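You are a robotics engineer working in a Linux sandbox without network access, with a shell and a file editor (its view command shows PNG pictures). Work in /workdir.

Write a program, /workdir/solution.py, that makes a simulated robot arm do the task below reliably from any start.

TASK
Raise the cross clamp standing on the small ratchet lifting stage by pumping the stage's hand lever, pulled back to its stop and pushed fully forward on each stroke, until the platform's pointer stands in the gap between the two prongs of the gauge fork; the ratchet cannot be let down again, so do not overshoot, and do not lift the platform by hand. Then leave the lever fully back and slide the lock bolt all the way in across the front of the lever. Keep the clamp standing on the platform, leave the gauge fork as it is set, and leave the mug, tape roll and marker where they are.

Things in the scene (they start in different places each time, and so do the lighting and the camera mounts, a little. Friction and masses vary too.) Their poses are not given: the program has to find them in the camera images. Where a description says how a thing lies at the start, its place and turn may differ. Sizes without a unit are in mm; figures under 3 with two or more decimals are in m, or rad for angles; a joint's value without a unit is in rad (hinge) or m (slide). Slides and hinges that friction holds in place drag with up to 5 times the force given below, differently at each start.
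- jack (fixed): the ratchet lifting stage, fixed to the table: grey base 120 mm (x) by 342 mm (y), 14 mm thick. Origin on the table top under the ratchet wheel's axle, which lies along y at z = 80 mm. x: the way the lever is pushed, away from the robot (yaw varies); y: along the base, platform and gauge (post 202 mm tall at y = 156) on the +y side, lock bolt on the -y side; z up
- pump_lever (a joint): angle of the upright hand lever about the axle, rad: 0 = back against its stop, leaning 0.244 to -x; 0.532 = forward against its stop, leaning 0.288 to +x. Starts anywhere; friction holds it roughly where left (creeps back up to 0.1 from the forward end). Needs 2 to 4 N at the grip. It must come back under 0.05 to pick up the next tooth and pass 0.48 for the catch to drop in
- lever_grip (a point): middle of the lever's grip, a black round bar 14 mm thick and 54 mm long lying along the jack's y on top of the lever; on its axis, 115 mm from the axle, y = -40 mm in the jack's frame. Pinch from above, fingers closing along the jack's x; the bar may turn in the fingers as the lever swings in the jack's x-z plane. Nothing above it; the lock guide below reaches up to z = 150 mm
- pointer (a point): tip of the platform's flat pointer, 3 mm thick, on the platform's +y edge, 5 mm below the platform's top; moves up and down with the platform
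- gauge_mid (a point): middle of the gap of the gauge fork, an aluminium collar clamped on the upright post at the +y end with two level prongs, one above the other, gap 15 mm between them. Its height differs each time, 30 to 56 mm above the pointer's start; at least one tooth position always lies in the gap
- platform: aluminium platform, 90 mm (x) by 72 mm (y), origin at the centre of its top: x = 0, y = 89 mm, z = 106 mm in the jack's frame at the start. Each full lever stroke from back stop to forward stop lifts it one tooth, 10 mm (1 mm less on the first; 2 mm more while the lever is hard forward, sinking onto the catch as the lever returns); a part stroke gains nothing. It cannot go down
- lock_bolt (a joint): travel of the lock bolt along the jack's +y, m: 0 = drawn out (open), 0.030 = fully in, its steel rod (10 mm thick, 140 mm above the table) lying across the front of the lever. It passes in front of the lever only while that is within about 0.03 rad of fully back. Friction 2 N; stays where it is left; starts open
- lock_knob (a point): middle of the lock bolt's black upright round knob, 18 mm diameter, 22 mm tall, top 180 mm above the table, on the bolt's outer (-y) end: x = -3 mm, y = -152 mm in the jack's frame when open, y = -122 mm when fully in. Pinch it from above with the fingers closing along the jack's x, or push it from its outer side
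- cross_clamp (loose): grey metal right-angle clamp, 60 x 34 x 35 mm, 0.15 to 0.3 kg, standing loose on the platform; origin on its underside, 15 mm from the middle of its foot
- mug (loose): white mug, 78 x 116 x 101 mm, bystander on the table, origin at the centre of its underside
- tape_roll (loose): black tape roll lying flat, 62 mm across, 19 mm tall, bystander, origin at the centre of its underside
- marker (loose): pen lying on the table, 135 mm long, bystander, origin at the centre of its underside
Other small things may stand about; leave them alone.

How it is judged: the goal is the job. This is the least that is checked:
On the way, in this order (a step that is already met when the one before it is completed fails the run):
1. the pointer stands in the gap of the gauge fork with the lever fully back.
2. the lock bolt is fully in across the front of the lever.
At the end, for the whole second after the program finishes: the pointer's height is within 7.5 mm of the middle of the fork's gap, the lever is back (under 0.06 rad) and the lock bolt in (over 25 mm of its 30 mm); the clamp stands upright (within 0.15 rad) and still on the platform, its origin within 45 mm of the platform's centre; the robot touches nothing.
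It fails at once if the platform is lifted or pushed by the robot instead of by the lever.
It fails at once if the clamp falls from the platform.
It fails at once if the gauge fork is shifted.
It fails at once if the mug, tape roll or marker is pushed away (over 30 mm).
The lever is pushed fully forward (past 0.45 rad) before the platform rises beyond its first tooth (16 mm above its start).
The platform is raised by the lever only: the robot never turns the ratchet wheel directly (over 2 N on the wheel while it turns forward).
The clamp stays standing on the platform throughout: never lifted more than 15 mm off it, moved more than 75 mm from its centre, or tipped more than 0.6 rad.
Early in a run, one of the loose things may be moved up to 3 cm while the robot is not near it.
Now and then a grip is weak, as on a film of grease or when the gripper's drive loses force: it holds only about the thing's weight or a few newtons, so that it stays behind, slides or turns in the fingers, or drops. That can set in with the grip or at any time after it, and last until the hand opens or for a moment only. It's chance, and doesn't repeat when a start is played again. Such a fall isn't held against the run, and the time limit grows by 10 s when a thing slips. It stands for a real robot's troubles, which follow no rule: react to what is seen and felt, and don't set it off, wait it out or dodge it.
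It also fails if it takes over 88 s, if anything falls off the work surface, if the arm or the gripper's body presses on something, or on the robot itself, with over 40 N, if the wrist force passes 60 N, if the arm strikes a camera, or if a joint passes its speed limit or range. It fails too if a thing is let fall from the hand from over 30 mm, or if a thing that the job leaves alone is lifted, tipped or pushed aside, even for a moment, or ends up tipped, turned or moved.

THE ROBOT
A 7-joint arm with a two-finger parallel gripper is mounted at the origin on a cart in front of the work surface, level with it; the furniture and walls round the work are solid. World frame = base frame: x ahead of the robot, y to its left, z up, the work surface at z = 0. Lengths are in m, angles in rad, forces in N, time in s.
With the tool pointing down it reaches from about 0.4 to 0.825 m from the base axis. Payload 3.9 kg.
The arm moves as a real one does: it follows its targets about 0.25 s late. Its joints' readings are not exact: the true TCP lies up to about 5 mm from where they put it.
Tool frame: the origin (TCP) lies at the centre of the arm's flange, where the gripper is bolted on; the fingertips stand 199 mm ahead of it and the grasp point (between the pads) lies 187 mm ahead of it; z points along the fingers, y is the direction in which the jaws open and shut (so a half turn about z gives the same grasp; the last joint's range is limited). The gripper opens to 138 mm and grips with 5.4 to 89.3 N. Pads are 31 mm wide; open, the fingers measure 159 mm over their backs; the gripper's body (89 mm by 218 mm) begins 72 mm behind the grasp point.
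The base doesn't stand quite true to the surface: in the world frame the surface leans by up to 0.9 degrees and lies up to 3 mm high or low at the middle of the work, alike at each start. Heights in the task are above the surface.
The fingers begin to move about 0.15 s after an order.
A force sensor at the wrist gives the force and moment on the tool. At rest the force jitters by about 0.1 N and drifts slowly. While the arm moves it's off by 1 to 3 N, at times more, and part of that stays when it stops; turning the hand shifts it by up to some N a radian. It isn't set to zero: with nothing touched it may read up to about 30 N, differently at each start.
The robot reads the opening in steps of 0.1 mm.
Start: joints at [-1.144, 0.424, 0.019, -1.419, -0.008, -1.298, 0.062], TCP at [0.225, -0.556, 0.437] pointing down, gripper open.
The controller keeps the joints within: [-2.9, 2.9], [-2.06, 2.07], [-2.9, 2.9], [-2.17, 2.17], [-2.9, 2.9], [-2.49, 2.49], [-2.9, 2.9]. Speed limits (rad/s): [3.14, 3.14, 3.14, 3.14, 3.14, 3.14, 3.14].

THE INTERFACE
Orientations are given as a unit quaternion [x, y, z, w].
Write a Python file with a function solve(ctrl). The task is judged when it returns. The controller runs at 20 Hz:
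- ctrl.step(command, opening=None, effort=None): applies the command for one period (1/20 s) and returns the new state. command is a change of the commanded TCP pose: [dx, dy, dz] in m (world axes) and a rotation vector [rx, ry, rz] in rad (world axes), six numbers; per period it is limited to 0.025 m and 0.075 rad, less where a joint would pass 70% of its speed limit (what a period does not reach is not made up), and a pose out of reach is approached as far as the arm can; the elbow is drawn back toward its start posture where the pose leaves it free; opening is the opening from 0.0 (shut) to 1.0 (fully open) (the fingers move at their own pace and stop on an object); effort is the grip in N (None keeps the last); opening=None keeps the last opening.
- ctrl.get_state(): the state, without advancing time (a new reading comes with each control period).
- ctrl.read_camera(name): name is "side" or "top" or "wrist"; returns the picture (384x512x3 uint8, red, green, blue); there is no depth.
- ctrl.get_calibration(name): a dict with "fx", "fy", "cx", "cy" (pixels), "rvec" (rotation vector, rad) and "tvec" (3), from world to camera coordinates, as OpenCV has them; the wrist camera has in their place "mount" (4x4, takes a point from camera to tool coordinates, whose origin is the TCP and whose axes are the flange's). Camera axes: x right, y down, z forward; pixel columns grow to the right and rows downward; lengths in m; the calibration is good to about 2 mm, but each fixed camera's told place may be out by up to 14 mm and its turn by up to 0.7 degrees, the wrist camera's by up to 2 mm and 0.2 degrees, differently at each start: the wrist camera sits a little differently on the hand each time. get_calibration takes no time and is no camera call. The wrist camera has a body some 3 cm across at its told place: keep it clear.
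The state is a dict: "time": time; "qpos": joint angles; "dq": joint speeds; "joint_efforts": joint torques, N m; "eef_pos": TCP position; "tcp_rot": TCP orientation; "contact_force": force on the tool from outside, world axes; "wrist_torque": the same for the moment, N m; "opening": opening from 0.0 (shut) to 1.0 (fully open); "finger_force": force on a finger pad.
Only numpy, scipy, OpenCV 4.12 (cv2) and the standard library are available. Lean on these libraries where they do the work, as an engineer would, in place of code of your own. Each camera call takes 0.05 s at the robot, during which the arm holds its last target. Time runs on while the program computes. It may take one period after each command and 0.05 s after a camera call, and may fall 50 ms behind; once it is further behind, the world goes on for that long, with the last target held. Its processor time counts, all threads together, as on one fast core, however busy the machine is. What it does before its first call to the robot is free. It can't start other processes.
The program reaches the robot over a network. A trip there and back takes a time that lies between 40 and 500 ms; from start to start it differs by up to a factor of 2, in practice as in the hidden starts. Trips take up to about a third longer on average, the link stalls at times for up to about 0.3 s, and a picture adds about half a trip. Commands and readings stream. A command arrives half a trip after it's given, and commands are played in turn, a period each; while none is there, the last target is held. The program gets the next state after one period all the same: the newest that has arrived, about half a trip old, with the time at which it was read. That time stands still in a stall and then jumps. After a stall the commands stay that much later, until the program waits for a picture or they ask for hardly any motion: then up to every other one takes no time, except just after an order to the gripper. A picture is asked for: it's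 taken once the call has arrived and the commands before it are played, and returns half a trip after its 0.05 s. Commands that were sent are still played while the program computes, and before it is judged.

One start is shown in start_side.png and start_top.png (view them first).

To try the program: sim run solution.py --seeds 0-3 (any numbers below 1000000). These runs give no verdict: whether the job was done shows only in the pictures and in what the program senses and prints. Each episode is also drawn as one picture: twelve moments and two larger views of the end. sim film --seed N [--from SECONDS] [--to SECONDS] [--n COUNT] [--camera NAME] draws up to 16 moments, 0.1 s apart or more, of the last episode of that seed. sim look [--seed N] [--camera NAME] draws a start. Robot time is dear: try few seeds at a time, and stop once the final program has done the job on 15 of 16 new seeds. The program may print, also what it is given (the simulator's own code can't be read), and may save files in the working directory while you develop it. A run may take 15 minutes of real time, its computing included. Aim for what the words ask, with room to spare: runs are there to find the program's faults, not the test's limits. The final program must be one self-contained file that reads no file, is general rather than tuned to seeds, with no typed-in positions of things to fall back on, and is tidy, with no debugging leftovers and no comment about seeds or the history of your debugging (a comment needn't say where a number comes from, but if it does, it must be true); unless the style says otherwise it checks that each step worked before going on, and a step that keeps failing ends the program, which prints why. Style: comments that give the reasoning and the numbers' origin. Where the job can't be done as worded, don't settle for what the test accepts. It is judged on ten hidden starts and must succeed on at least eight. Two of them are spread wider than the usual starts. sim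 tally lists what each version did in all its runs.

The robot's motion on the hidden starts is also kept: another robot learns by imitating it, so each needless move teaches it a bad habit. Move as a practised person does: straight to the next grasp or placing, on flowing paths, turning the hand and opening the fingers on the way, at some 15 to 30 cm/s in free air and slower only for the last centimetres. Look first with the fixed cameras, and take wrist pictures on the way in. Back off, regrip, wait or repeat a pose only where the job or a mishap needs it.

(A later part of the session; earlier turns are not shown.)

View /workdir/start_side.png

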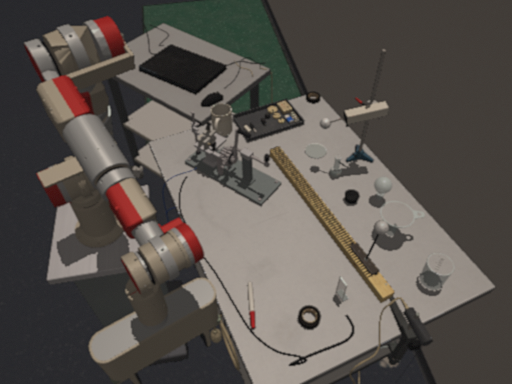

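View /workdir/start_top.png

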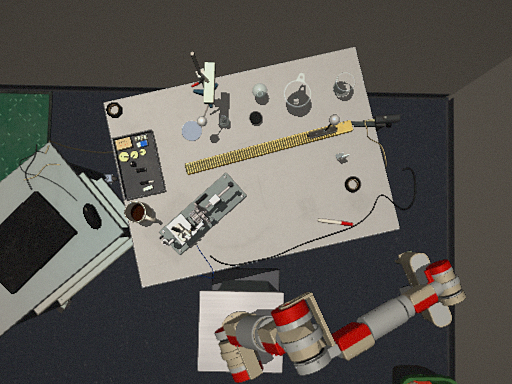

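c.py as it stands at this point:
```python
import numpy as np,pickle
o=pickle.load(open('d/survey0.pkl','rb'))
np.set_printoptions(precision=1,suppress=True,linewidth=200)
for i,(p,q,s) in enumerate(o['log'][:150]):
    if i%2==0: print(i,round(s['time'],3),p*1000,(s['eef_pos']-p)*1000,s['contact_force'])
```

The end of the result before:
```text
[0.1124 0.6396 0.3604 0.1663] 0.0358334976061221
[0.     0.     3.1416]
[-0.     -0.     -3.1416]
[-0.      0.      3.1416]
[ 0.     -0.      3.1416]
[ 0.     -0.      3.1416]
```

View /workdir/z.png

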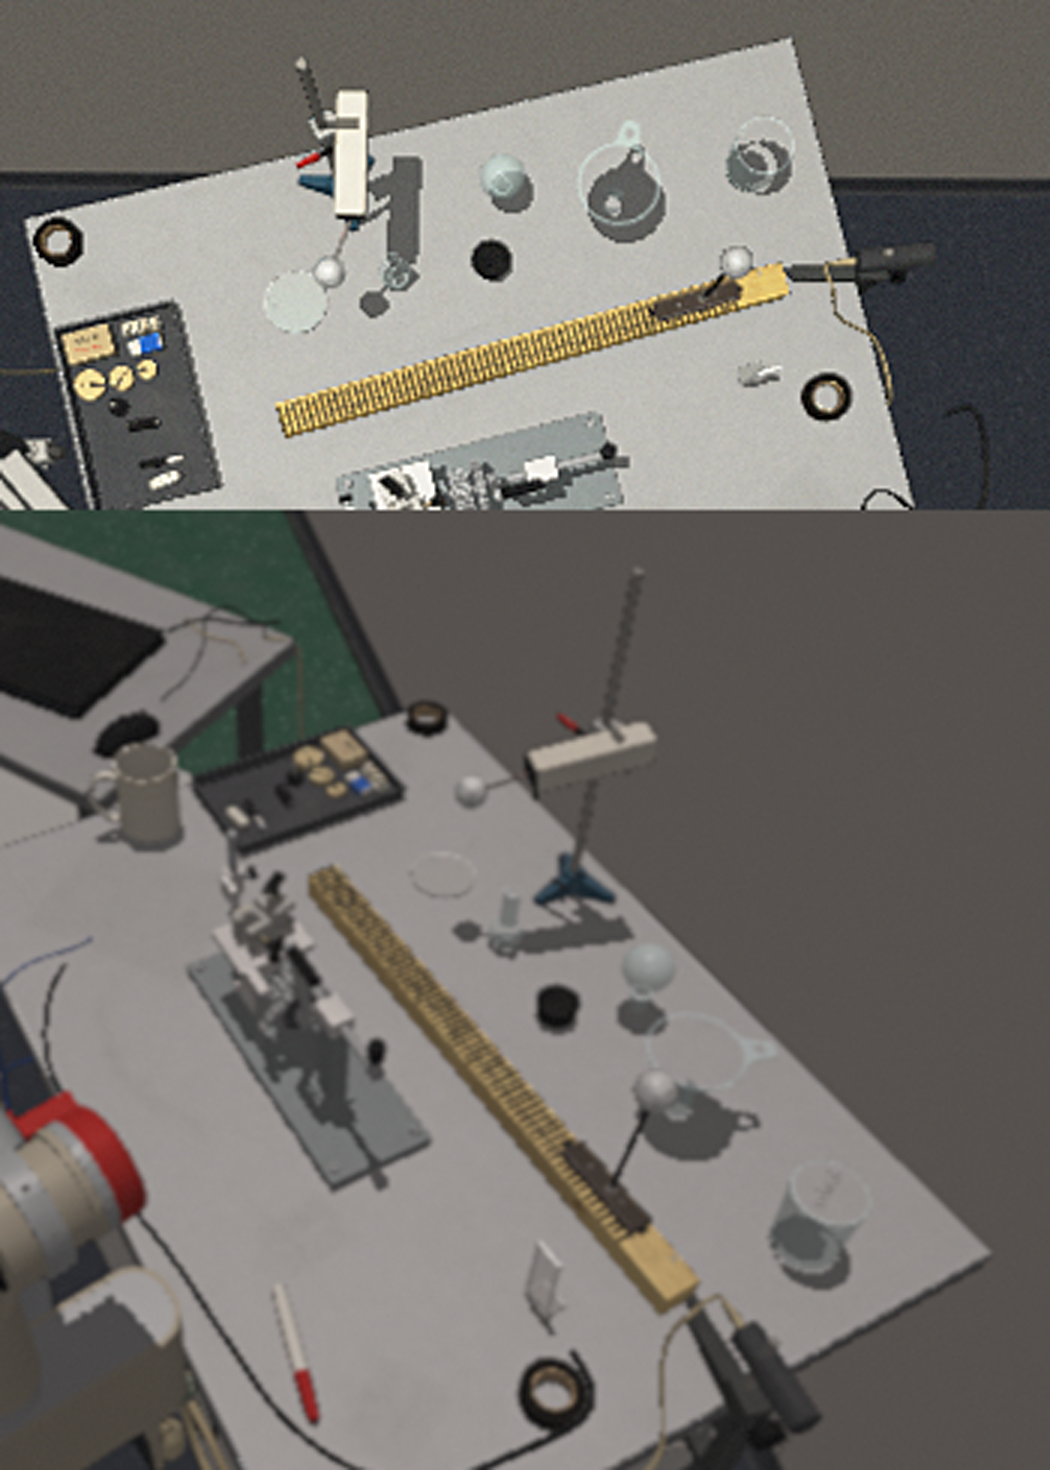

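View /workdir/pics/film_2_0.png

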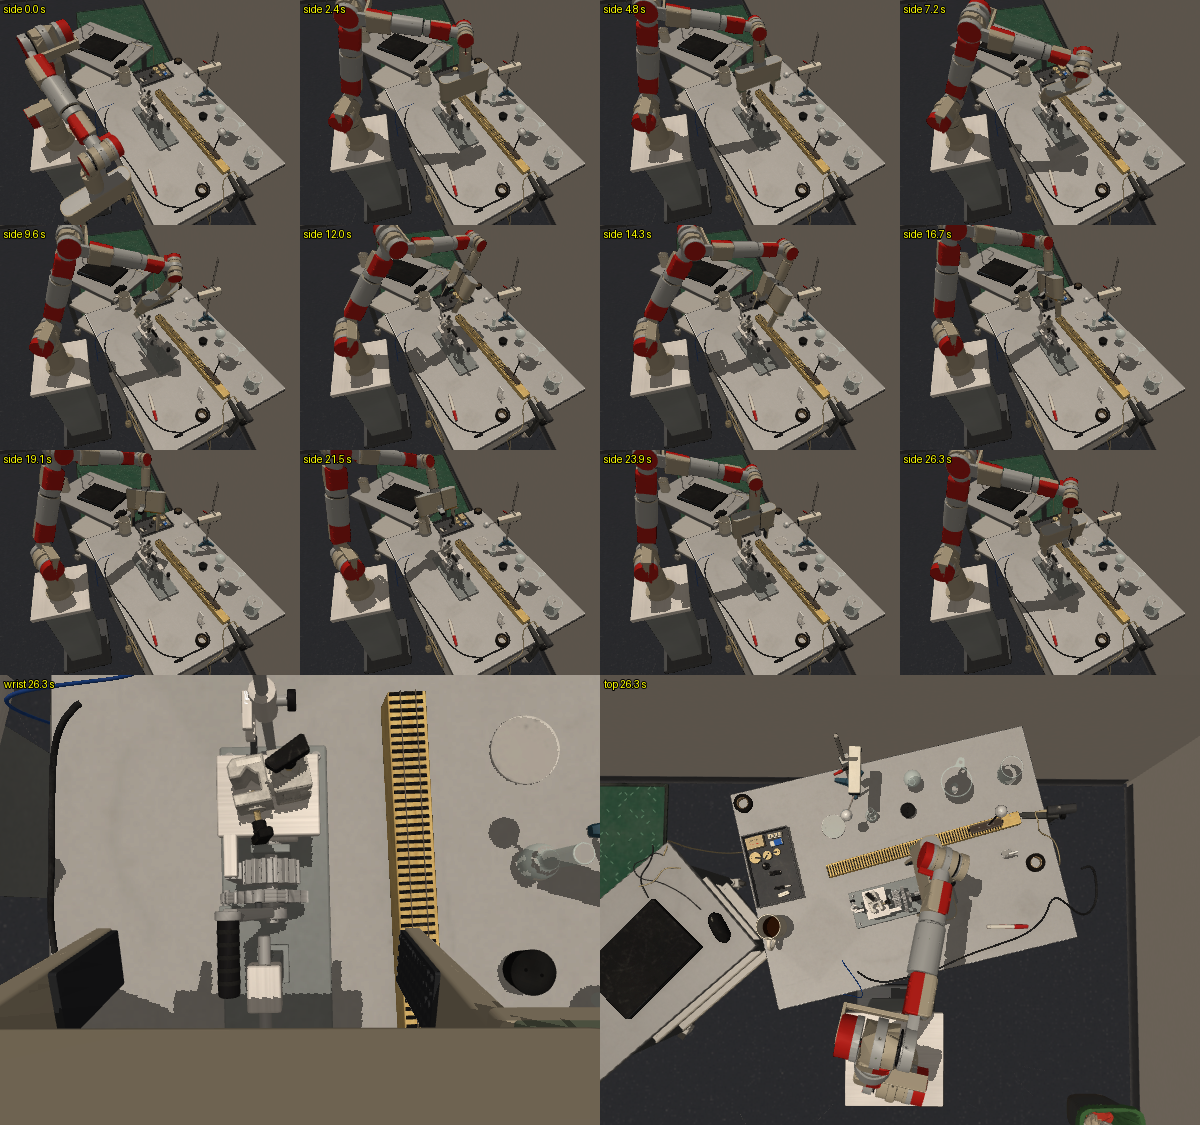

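```bash
cd /workdir; cat > vis.py <<'E'
import cv2
import numpy as np
from scipy.spatial.transform import Rotation as Rot

AXLE_Z, LEVER_R, BACK_LEAN, STROKE = 0.080, 0.115, 0.244, 0.532
LEVER, LIFT, GAUGE, BOLT = 6, 7, 8, 9

def box(x, y, z):
    return prism([(x[0], y[0]), (x[1], y[0]), (x[1], y[1]), (x[0], y[1])], 2, z)

def cylinder(axis, centre, radius, span):
    a = np.arange(20) * np.pi / 10
    return prism(np.c_[np.cos(a), np.sin(a)] * radius + centre, axis, span)

def prism(outline, axis, span):
    """Corners (m) of a convex prism: an outline (mm) drawn out along an axis over a span."""
    return np.vstack([np.insert(np.asarray(outline, float), axis, end, axis=1) for end in span]) / 1000

G = dict(bx=60,by0=-170,by1=172, pz=98, hx0=-20,hx1=20,hy0=65,hy1=113, gx0=-15,gx1=9,gy0=-92,gy1=-58,gz0=130,
         qx0=-11,qx1=5,qy0=-88,qy1=-62, rody=-34, postr=5, colr=11, colz0=-12,colz1=12, thr=8, thx0=20, thx1=26,
         fx0=-16,fx1=-8,fy0=128,fy1=158,fz0=-11.5,fz1=-7.5,fz2=7.5,fz3=11.5, px0=-16,px1=-8,py1=142,
         rx0=-39,rx1=-27,ry0=17,rz1=104, aw=6, ay0=-13, ay1=-7, gripr=7, knobr=9, gripy0=-67,gripy1=-13)
def parts(g):
  g=type('g',(),g)
  return {
    'base': (box((-g.bx, g.bx), (g.by0, g.by1), (0, 14)), None, 'plain'),
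    'housing': (box((g.hx0, g.hx1), (g.hy0, g.hy1), (14, 90)), None, 'cover'),
    'wheels': (cylinder(1, (0, 80), 36, (-5, 50)), None, 'cover'),
    'guide': (box((g.gx0, g.gx1), (g.gy0, g.gy1), (g.gz0, 150)), None, 'plain'),
    'pillar': (box((g.qx0, g.qx1), (g.qy0, g.qy1), (18, g.gz0+1)), None, 'plain'),
    'post': (cylinder(2, (0, 156), g.postr, (18, 202)), None, 'plain'),
    'rod': (cylinder(1, (-3, 140), 5, (-152, g.rody)), BOLT, 'plain'),
    'stem': (cylinder(2, (-3, -152), 8, (133, 158)), BOLT, 'cover'),
    'knob': (cylinder(2, (-3, -152), g.knobr, (158, 180)), BOLT, 'black'),
    'arm': (box((-g.aw, g.aw), (g.ay0, g.ay1), (90, 200)), LEVER, 'plain'),
    'grip': (cylinder(1, (0, 195), g.gripr, (g.gripy0, g.gripy1)), LEVER, 'black'),
    'platform': (box((-45, 45), (53, 125), (g.pz, 106)), LIFT, 'plain'),
    'rack': (box((g.rx0, g.rx1), (g.ry0, 54), (g.rz1-10, g.rz1)), LIFT, 'plain'),
    'pointer': (box((g.px0, g.px1), (124, g.py1), (99.5, 102.5)), LIFT, 'black'),
    'clamp': (box((-30, 32), (72, 108), (106, 141)), LIFT, 'cover'),
    'collar': (cylinder(2, (0, 156), g.colr, (101+g.colz0, 101+g.colz1)), GAUGE, 'plain'),
    'screw': (cylinder(0, (156, 101), g.thr, (g.thx0, g.thx1)), GAUGE, 'black'),
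    'lower prong': (box((g.fx0, g.fx1), (g.fy0, g.fy1), (101+g.fz0, 101+g.fz1)), GAUGE, 'plain'),
    'upper prong': (box((g.fx0, g.fx1), (g.fy0, g.fy1), (101+g.fz2, 101+g.fz3)), GAUGE, 'plain'),
  }

class Model:
    def __init__(self, parts):
        corners, joint, edges, faces, self.first_face = [], [], [], [], []
        self.names = list(parts)
        for k, (v, j, _) in enumerate(parts.values()):
            n, v0, f0 = len(v) // 2, len(corners), len(faces)
            self.first_face.append(f0)
            faces += [(v0, v0 + n // 4, v0 + n // 2, k), (v0 + n, v0 + n + n // 4, v0 + n + n // 2, k)]
            for i in range(n):
                a, b, side = v0 + i, v0 + (i + 1) % n, f0 + 2 + i
                faces.append((a, b, a + n, k))
                edges += [(a, b, side, f0, k), (a + n, b + n, side, f0 + 1, k), (a, a + n, side, f0 + 2 + (i - 1) % n, k)]
            corners += list(v)
            joint += [j or 0] * len(v)
        self.rest, self.joint = np.array(corners), np.array(joint)
        self.edges, self.faces = np.array(edges), np.array(faces)
        self.owner = np.repeat(np.arange(len(parts)), [len(p[0]) for p in parts.values()])
        self.look = np.array([p[2] for p in parts.values()])
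        self.part_joint = np.array([p[1] or 0 for p in parts.values()])

    def corners(self, s):
        """World places of all corners for the jack's state s."""
        v = self.rest.copy()
        m, axle = self.joint == LEVER, np.array([0, 0, AXLE_Z])
        v[m] = (v[m] - axle) @ cv2.Rodrigues(np.array([0, s[LEVER] - BACK_LEAN, 0]))[0].T + axle
        v[self.joint == LIFT, 2] += s[LIFT]
        v[self.joint == GAUGE, 2] += s[GAUGE]
        v[self.joint == BOLT, 1] += s[BOLT]
        return v @ turn(s).T + s[:3]

    def outline(self, s, view, spacing=3.0, joints=None):
        v, (ea, eb, f1, f2, part) = self.corners(s), self.edges.T
        a, b, c = (v[self.faces[:, i]] for i in range(3))
        centre = np.array([v[self.owner == k].mean(0) for k in range(len(self.names))])
        normal = unit(np.cross(b - a, c - a))
        normal *= np.sign(((a - centre[self.faces[:, 3]]) * normal).sum(1))[:, None]
        height = ((view.eye - a) * normal).sum(1)
        front = height > 0
        rim = front[f1] != front[f2]
        crease = front[f1] & front[f2] & ((normal[f1] * normal[f2]).sum(1) < 0.5)
        keep = (rim & (self.look[part] != 'cover')) | (crease & (self.look[part] == 'plain'))
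        if joints is not None:
            keep &= np.isin(self.part_joint[part], joints)
        ea, eb, part, rim = ea[keep], eb[keep], part[keep], rim[keep]
        uv = view.project(v)
        along = uv[eb] - uv[ea]
        count = np.clip(np.linalg.norm(along, axis=1) / spacing, 1, 60).astype(int)
        e = np.repeat(np.arange(len(ea)), count)
        t = (np.concatenate([np.arange(n) for n in count]) + 0.5) / count[e]
        p = v[ea[e]] + (v[eb[e]] - v[ea[e]]) * t[:, None]
        rate = (p - view.eye) @ normal.T
        with np.errstate(divide='ignore', invalid='ignore'):
            cross = -height / rate
        enter = np.maximum.reduceat(np.where(rate < 0, cross, 0), self.first_face, axis=1)
        leave = np.minimum.reduceat(np.where(rate >= 0, np.where(rate == 0, np.where(front, -1, 9), cross), 9), self.first_face, axis=1)
        hidden = (enter < np.minimum(leave, 0.998))
        hidden[np.arange(len(e)), part[e]] = False
        px = view.project(p)
        seen = ~hidden.any(1) & view.clear(px)
        e, t, px = e[seen], t[seen], px[seen]
        n = unit(along[e] @ np.array([[0, 1], [-1, 0]]))
        n *= np.where(((px - view.project(centre)[part[e]]) * n).sum(1) < 0, -1, 1)[:, None]
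        return Outline(self, ea[e], eb[e], t, n, part[e], rim[e])

class Outline:
    def __init__(self, model, a, b, t, normal, part, rim):
        self.model, self.a, self.b, self.t, self.normal, self.part, self.rim = model, a, b, t[:, None], normal, part, rim
        self.black = model.look[part] == 'black'
    def points(self, s, model=None):
        v = (model or self.model).corners(s)
        return v[self.a] * (1 - self.t) + v[self.b] * self.t

def unit(v):
    return v / (np.linalg.norm(v, axis=-1, keepdims=True) + 1e-12)

def turn(s):
    return cv2.Rodrigues(np.array([s[3], s[4], 0.0]))[0] @ cv2.Rodrigues(np.array([0, 0, s[5]]))[0]

class View:
    def __init__(self, picture, cal, rot, eye, mask=None):
        self.rot, self.eye = rot, eye
        self.focal, self.centre = np.array([cal['fx'], cal['fy']]), np.array([cal['cx'], cal['cy']])
        self.picture=picture
        self.grey = cv2.GaussianBlur(picture.astype(np.float32).mean(2), (0, 0), 0.6)
        self.mask = np.ones(self.grey.shape, np.uint8) if mask is None else mask
    def project(self, p):
        c = (p - self.eye) @ self.rot
        return c[..., :2] / np.maximum(c[..., 2:], 1e-3) * self.focal + self.centre
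    def clear(self, px):
        return sample(self.mask, px, cv2.INTER_NEAREST, cv2.BORDER_CONSTANT) > 0
    def edges(self, px, normal, black, reach):
        steps = np.arange(-reach - 1.5, reach + 1.6, 0.5)
        line = px[:, None] + steps[None, :, None] * normal[:, None]
        side = normal[:, None, ::-1] * [1, -1]
        g = sum(sample(self.grey, line + k * side) for k in (-1, 0, 1)) / 3
        slope = g[:, 3:-1] - g[:, 1:-3]
        level = (g[:, 4:] + g[:, :-4]) / 2
        slope = np.where(black[:, None], np.maximum(slope, 0), np.abs(slope))
        lo, mid, hi = slope[:, :-2], slope[:, 1:-1], slope[:, 2:]
        peak = (mid >= lo) & (mid > hi)
        offset = steps[3:-3] + 0.25 * (lo - hi) / np.minimum(lo - 2 * mid + hi, -1e-6)
        contrast = mid / (level[:, 1:-1] + 15)
        strength = np.where(peak, contrast / (contrast + np.where(black, 0.3, 0.06)[:, None]), 0)
        best = np.argmax(strength * np.exp(-0.5 * (steps[3:-3] / (0.7*reach)) ** 2), axis=1)
        i = np.arange(len(px))
        return np.where(peak, offset, 0)[i, best], strength[i, best]

def sample(image, px, how=cv2.INTER_LINEAR, border=cv2.BORDER_REPLICATE):
    flat = px.reshape(-1, px.shape[-2], 2).astype(np.float32)
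    return cv2.remap(image, flat, None, how, borderMode=border).reshape(px.shape[:-1])

def wrist_view(pic, cal, s):
    R = Rot.from_quat(s['tcp_rot']).as_matrix(); M = cal['mount']
    mask = np.ones(pic.shape[:2], np.uint8); mask[300:] = 0; mask[:3]=0; mask[:,:3]=0; mask[:,-3:]=0
    v = View(pic, cal, R @ M[:3, :3], s['eef_pos'] + R @ M[:3, 3], mask)
    gap = s['opening'] * 0.138 / 2
    for sg in (-1, 1):
        f = np.array([(x * w, sg * (gap + y), z) for x in (-1, 1) for w, y, z in ((.018, -.003, .202), (.018, .014, .202), (.018, -.003, .12), (.018, .03, .12))])
        cv2.fillConvexPoly(mask, cv2.convexHull(v.project(f @ R.T + s['eef_pos']).astype(np.int32)), 0)
    return v

def fixed_view(pic, cal):
    R = cv2.Rodrigues(np.asarray(cal['rvec'], float))[0]
    return View(pic, cal, R.T, -R.T @ np.ravel(cal['tvec']))

def refine(model, view, s, prior, sigma, reaches):
    s, free = s.copy(), np.flatnonzero(sigma)
    for reach in reaches:
        o = model.outline(s, view)
        px = view.project(o.points(s))
        offset, strength = view.edges(px, o.normal, o.black, reach)
        jac = np.stack([((view.project(o.points(s + np.eye(10)[k] * 1e-5)) - px) * o.normal).sum(1) / 1e-5 for k in free], 1)
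        d = np.zeros(len(free))
        for _ in range(4):
            w = strength * np.where(o.black, 2, 1) / (1 + ((offset - jac @ d) / (0.25 * reach)) ** 2) / 1.5 ** 2
            d = np.linalg.solve((jac.T * w) @ jac + np.diag(sigma[free] ** -2.0), (jac.T * w) @ offset + (prior - s)[free] / sigma[free] ** 2)
        s[free] += d
    return s

def draw(model, view, s, k=3):
    im = cv2.resize(np.ascontiguousarray(view.picture[:, :, ::-1]), None, fx=k, fy=k, interpolation=cv2.INTER_CUBIC)
    im = (255*(im/255.)**.7).astype(np.uint8)
    o = model.outline(s, view); px = view.project(o.points(s)); off, st = view.edges(px, o.normal, o.black, 2)
    for p, d, t in zip(px, off, st):
        cv2.circle(im, tuple(np.round(((p + .5) * k - .5)*8).astype(int).tolist()), 9, (0, 255, 0) if abs(d) < .7 and t > .3 else (0, 0, 255), -1, cv2.LINE_AA,3)
    m=cv2.resize(view.mask,None,fx=k,fy=k,interpolation=cv2.INTER_NEAREST); im[m==0,0]=140
    return im
E
cat > c.py <<'E'
from vis import *
import pickle
np.set_printoptions(precision=1,suppress=True,linewidth=200)
o=pickle.load(open('d/survey0.pkl','rb'));M=Model(parts(G))
s0=np.array([.523,-.024,-.004,0,0,.262,.1,0,.036,0])
sig=np.array([.006,.006,.006,.01,.01,.02,.03,0,.002,0])
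S=[]
for i,(im,st) in enumerate(o['shots']):
    v=wrist_view(im,o['cal'],st); s=refine(M,v,s0,s0,sig,[10,10,7,7,5,4,3,2,2,2]); print(i,s*1000);S.append(s)
    cv2.imwrite(f'd/s{i}.png',draw(M,v,s)[:930])
pickle.dump(S,open('d/S.pkl','wb'))
E
python3 c.py
```

View /workdir/d/s6.png

View /workdir/d/s13.png

```text
0 [524.7 -20.8  -0.4  -2.6  -1.6 263.3  64.8   0.   36.    0. ]
1 [524.2 -21.   -2.9  -4.9  -4.  264.   66.3   0.   36.    0. ]
2 [524.5 -21.4  -2.7   0.9  -2.4 265.2  62.3   0.   35.5   0. ]
3 [526.1 -23.8  -0.1   2.8 -12.6 250.7  99.    0.   36.6   0. ]
4 [524.8 -21.1  -0.4   2.5  -3.7 257.7  73.5   0.   34.3   0. ]
5 [522.7 -20.6  -5.2   1.1  -6.1 265.7  51.    0.   35.4   0. ]
6 [523.2 -24.5  -2.9   7.7  -1.3 263.2  53.3   0.   34.6   0. ]
7 [522.3 -28.7  -2.7  -2.4  -1.8 259.3  50.8   0.   34.9   0. ]
8 [522.2 -30.2  -1.9  -5.6   1.5 256.9  54.4   0.   36.    0. ]
9 [523.2 -24.7  -4.5   8.1  -1.1 262.6 107.6   0.   35.1   0. ]
10 [522.9 -24.2  -3.8   4.8   9.5 266.5 111.    0.   34.8   0. ]
11 [526.9 -27.   -3.3   1.    2.5 266.6  94.    0.   34.1   0. ]
12 [529.  -17.9  -4.6   7.6  -2.3 276.  112.3   0.   35.7   0. ]
13 [526.9 -25.9  -7.5   4.1  -6.  258.1  63.    0.   35.9   0. ]
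```

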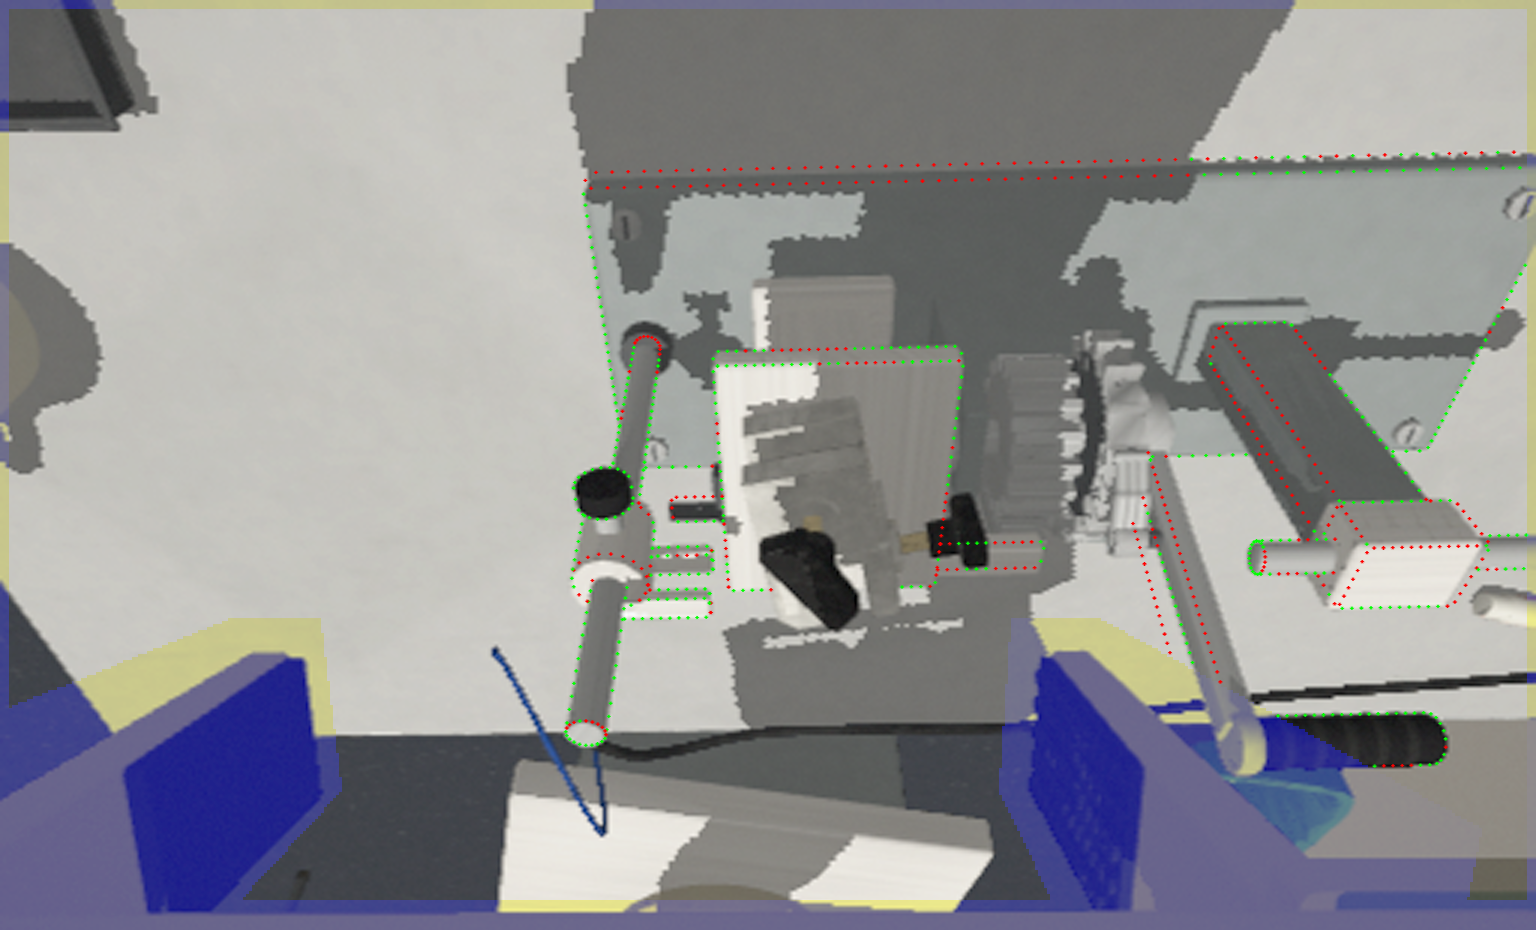

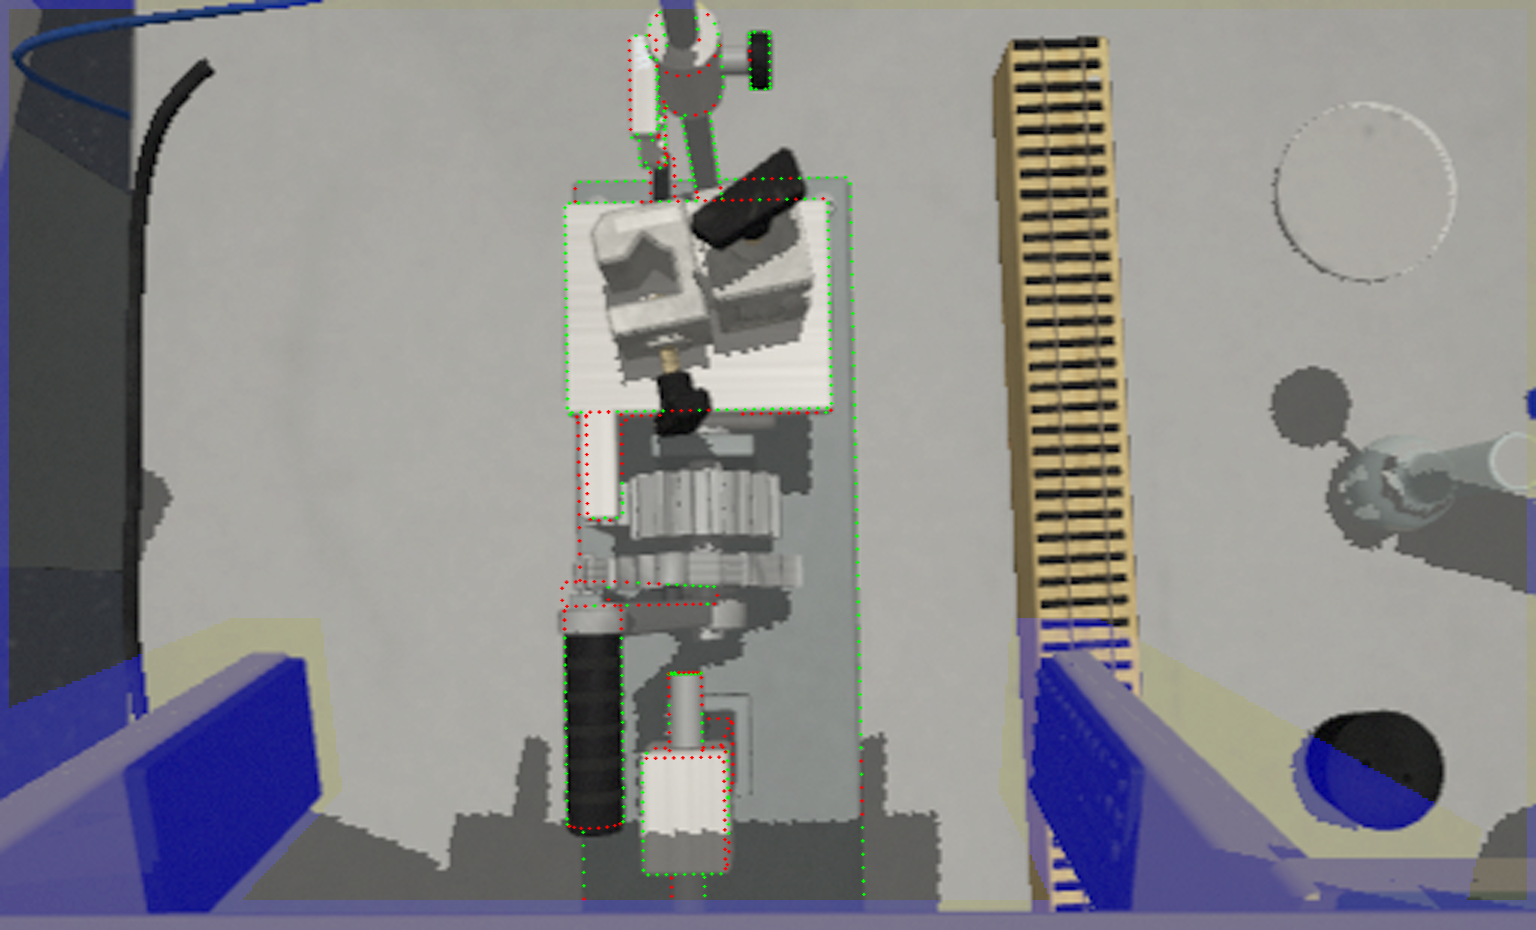

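```bash
cd /workdir; cat > cal.py <<'E'
from vis import *
import pickle
np.set_printoptions(precision=1,suppress=True,linewidth=200)
o=pickle.load(open('d/survey0.pkl','rb'))
g=dict(G,ay0=-19,ay1=-13,gripy1=-19,gripy0=-68,gy1=-56,px1=-11,rx0=-40.5,rx1=-28,rz1=106,qy1=-60);g0=dict(g)
S=pickle.load(open('d/S.pkl','rb'))
V=[wrist_view(im,o['cal'],st) for im,st in o['shots']]
keys=[k for k in g if k[0]!='h' and k not in('bx',)]
lev,gau=.055,.0355
nk=len(keys)+2
for it,reach in enumerate([3,3,3,2,2,2,2,2,2,2]):
    M=Model(parts(g));Ms=[Model(parts(dict(g,**{k:g[k]+.01}))) for k in keys]
    n=nk+6*len(V);H=np.zeros((n,n));b=np.zeros(n);res=[]
    for i,(v,s) in enumerate(zip(V,S)):
        s[6]=lev;s[8]=gau
        ol=M.outline(s,v,2);px=v.project(ol.points(s));off,st=v.edges(px,ol.normal,ol.black,reach)
        J=np.zeros((len(px),n));d=lambda P,e:((v.project(P)-px)*ol.normal).sum(1)/e
        for j,m in enumerate(Ms):J[:,j]=d(ol.points(s,m),.01)
        for j,k in((nk-2,6),(nk-1,8)):J[:,j]=d(ol.points(s+np.eye(10)[k]*1e-5),1e-2)
        for k in range(6):J[:,nk+6*i+k]=d(ol.points(s+np.eye(10)[k]*1e-5),1e-2)
        w=st/(1+(off/(.25*reach))**2);H+=(J.T*w)@J;b+=(J.T*w)@off;res.append(np.mean(st/(1+(off/.5)**2)))
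    for j,k in enumerate(keys):H[j,j]+=1/4;b[j]+=(g0[k]-g[k])/4
    # the gap's middle defines the gauge height
    a=np.zeros(n);a[keys.index('fz1')]=a[keys.index('fz2')]=1;H+=1e4*np.outer(a,a);b-=1e4*a*(g['fz1']+g['fz2'])
    H+=np.eye(n)*.01
    dx=np.linalg.solve(H,b)
    for j,k in enumerate(keys):g[k]+=dx[j]
    lev+=dx[nk-2]/1e3;gau+=dx[nk-1]/1e3
    for i,s in enumerate(S):s[:6]+=dx[nk+6*i:nk+6*i+6]/1e3
    print(np.mean(res),lev,gau)
print({k:round(float(v),1) for k,v in g.items()});print(np.array(S)*1000)
M=Model(parts(g))
for i in range(14):cv2.imwrite(f'd/s{i}.png',draw(M,V[i],S[i])[:930])
E
python3 cal.py
```

View /workdir/d/s7.png

```text
0.3317049749042865 0.05547501279373808 0.03485892044295684
0.3630035882992266 0.055995605894707645 0.03459043630677936
0.38045331168992735 0.056222740887541874 0.034473744811437126
0.39164738370861135 0.05648411528670843 0.034447780767277024
0.3972834465717682 0.05677204903275673 0.03442863854762435
0.4018439357734442 0.057133478647474666 0.034427458010973244
0.4064237021870215 0.057158203670026164 0.03442563877326193
0.40835203849254026 0.05719950267985978 0.034427273520356315
0.40873725012490114 0.05715053505605457 0.034428809930509154
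0.40862721156556603 0.05707607069659954 0.034437459992229
{'bx': 60.0, 'by0': -171.0, 'by1': 171.9, 'pz': 98.0, 'hx0': -20.0, 'hx1': 20.0, 'hy0': 65.0, 'hy1': 113.0, 'gx0': -15.7, 'gx1': 9.6, 'gy0': -90.4, 'gy1': -55.3, 'gz0': 130.1, 'qx0': -13.0, 'qx1': 6.6, 'qy0': -87.2, 'qy1': -58.0, 'rody': -33.6, 'postr': 4.9, 'colr': 10.8, 'colz0': -14.8, 'colz1': 15.3, 'thr': 7.8, 'thx0': 19.4, 'thx1': 25.9, 'fx0': -15.8, 'fx1': -8.3, 'fy0': 128.5, 'fy1': 158.1, 'fz0': -12.2, 'fz1': -7.9, 'fz2': 7.9, 'fz3': 11.8, 'px0': -15.3, 'px1': -9.6, 'py1': 142.9, 'rx0': -40.1, 'rx1': -28.5, 'ry0': 17.7, 'rz1': 105.8, 'aw': 4.7, 'ay0': -19.9, 'ay1': -11.5, 'gripr': 7.1, 'knobr': 8.5, 'gripy0': -67.3, 'gripy1': -18.7}
[[524.6 -19.8  -1.8  -1.5   2.6 260.7  57.2   0.   34.4   0. ]
 [524.2 -20.3  -3.6  -1.6   2.  261.2  57.2   0.   34.4   0. ]
 [524.7 -21.6  -2.5   0.4  -0.  263.2  57.2   0.   34.4   0. ]
 [527.  -23.4  -1.1  10.9 -14.5 252.9  57.2   0.   34.4   0. ]
 [525.5 -20.3  -1.6   0.1   0.  265.4  57.2   0.   34.4   0. ]
 [523.8 -21.6  -2.8   2.8  -3.2 266.8  57.2   0.   34.4   0. ]
 [522.6 -24.4  -3.2   9.4   1.8 260.3  57.2   0.   34.4   0. ]
 [521.7 -28.6  -3.    3.    1.2 254.   57.2   0.   34.4   0. ]
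 [521.5 -29.6  -2.7  -0.3   1.6 252.1  57.2   0.   34.4   0. ]
 [523.  -24.4  -3.8   9.1   0.5 261.1  57.2   0.   34.4   0. ]
 [522.8 -24.2  -4.3   5.3  10.8 266.6  57.2   0.   34.4   0. ]
 [526.8 -27.1  -3.9   1.3   4.2 266.7  57.2   0.   34.4   0. ]
 [528.9 -17.3  -5.   12.6   2.1 277.   57.2   0.   34.4   0. ]
 [526.8 -26.3  -5.8   4.3  -0.  259.7  57.2   0.   34.4   0. ]]
```

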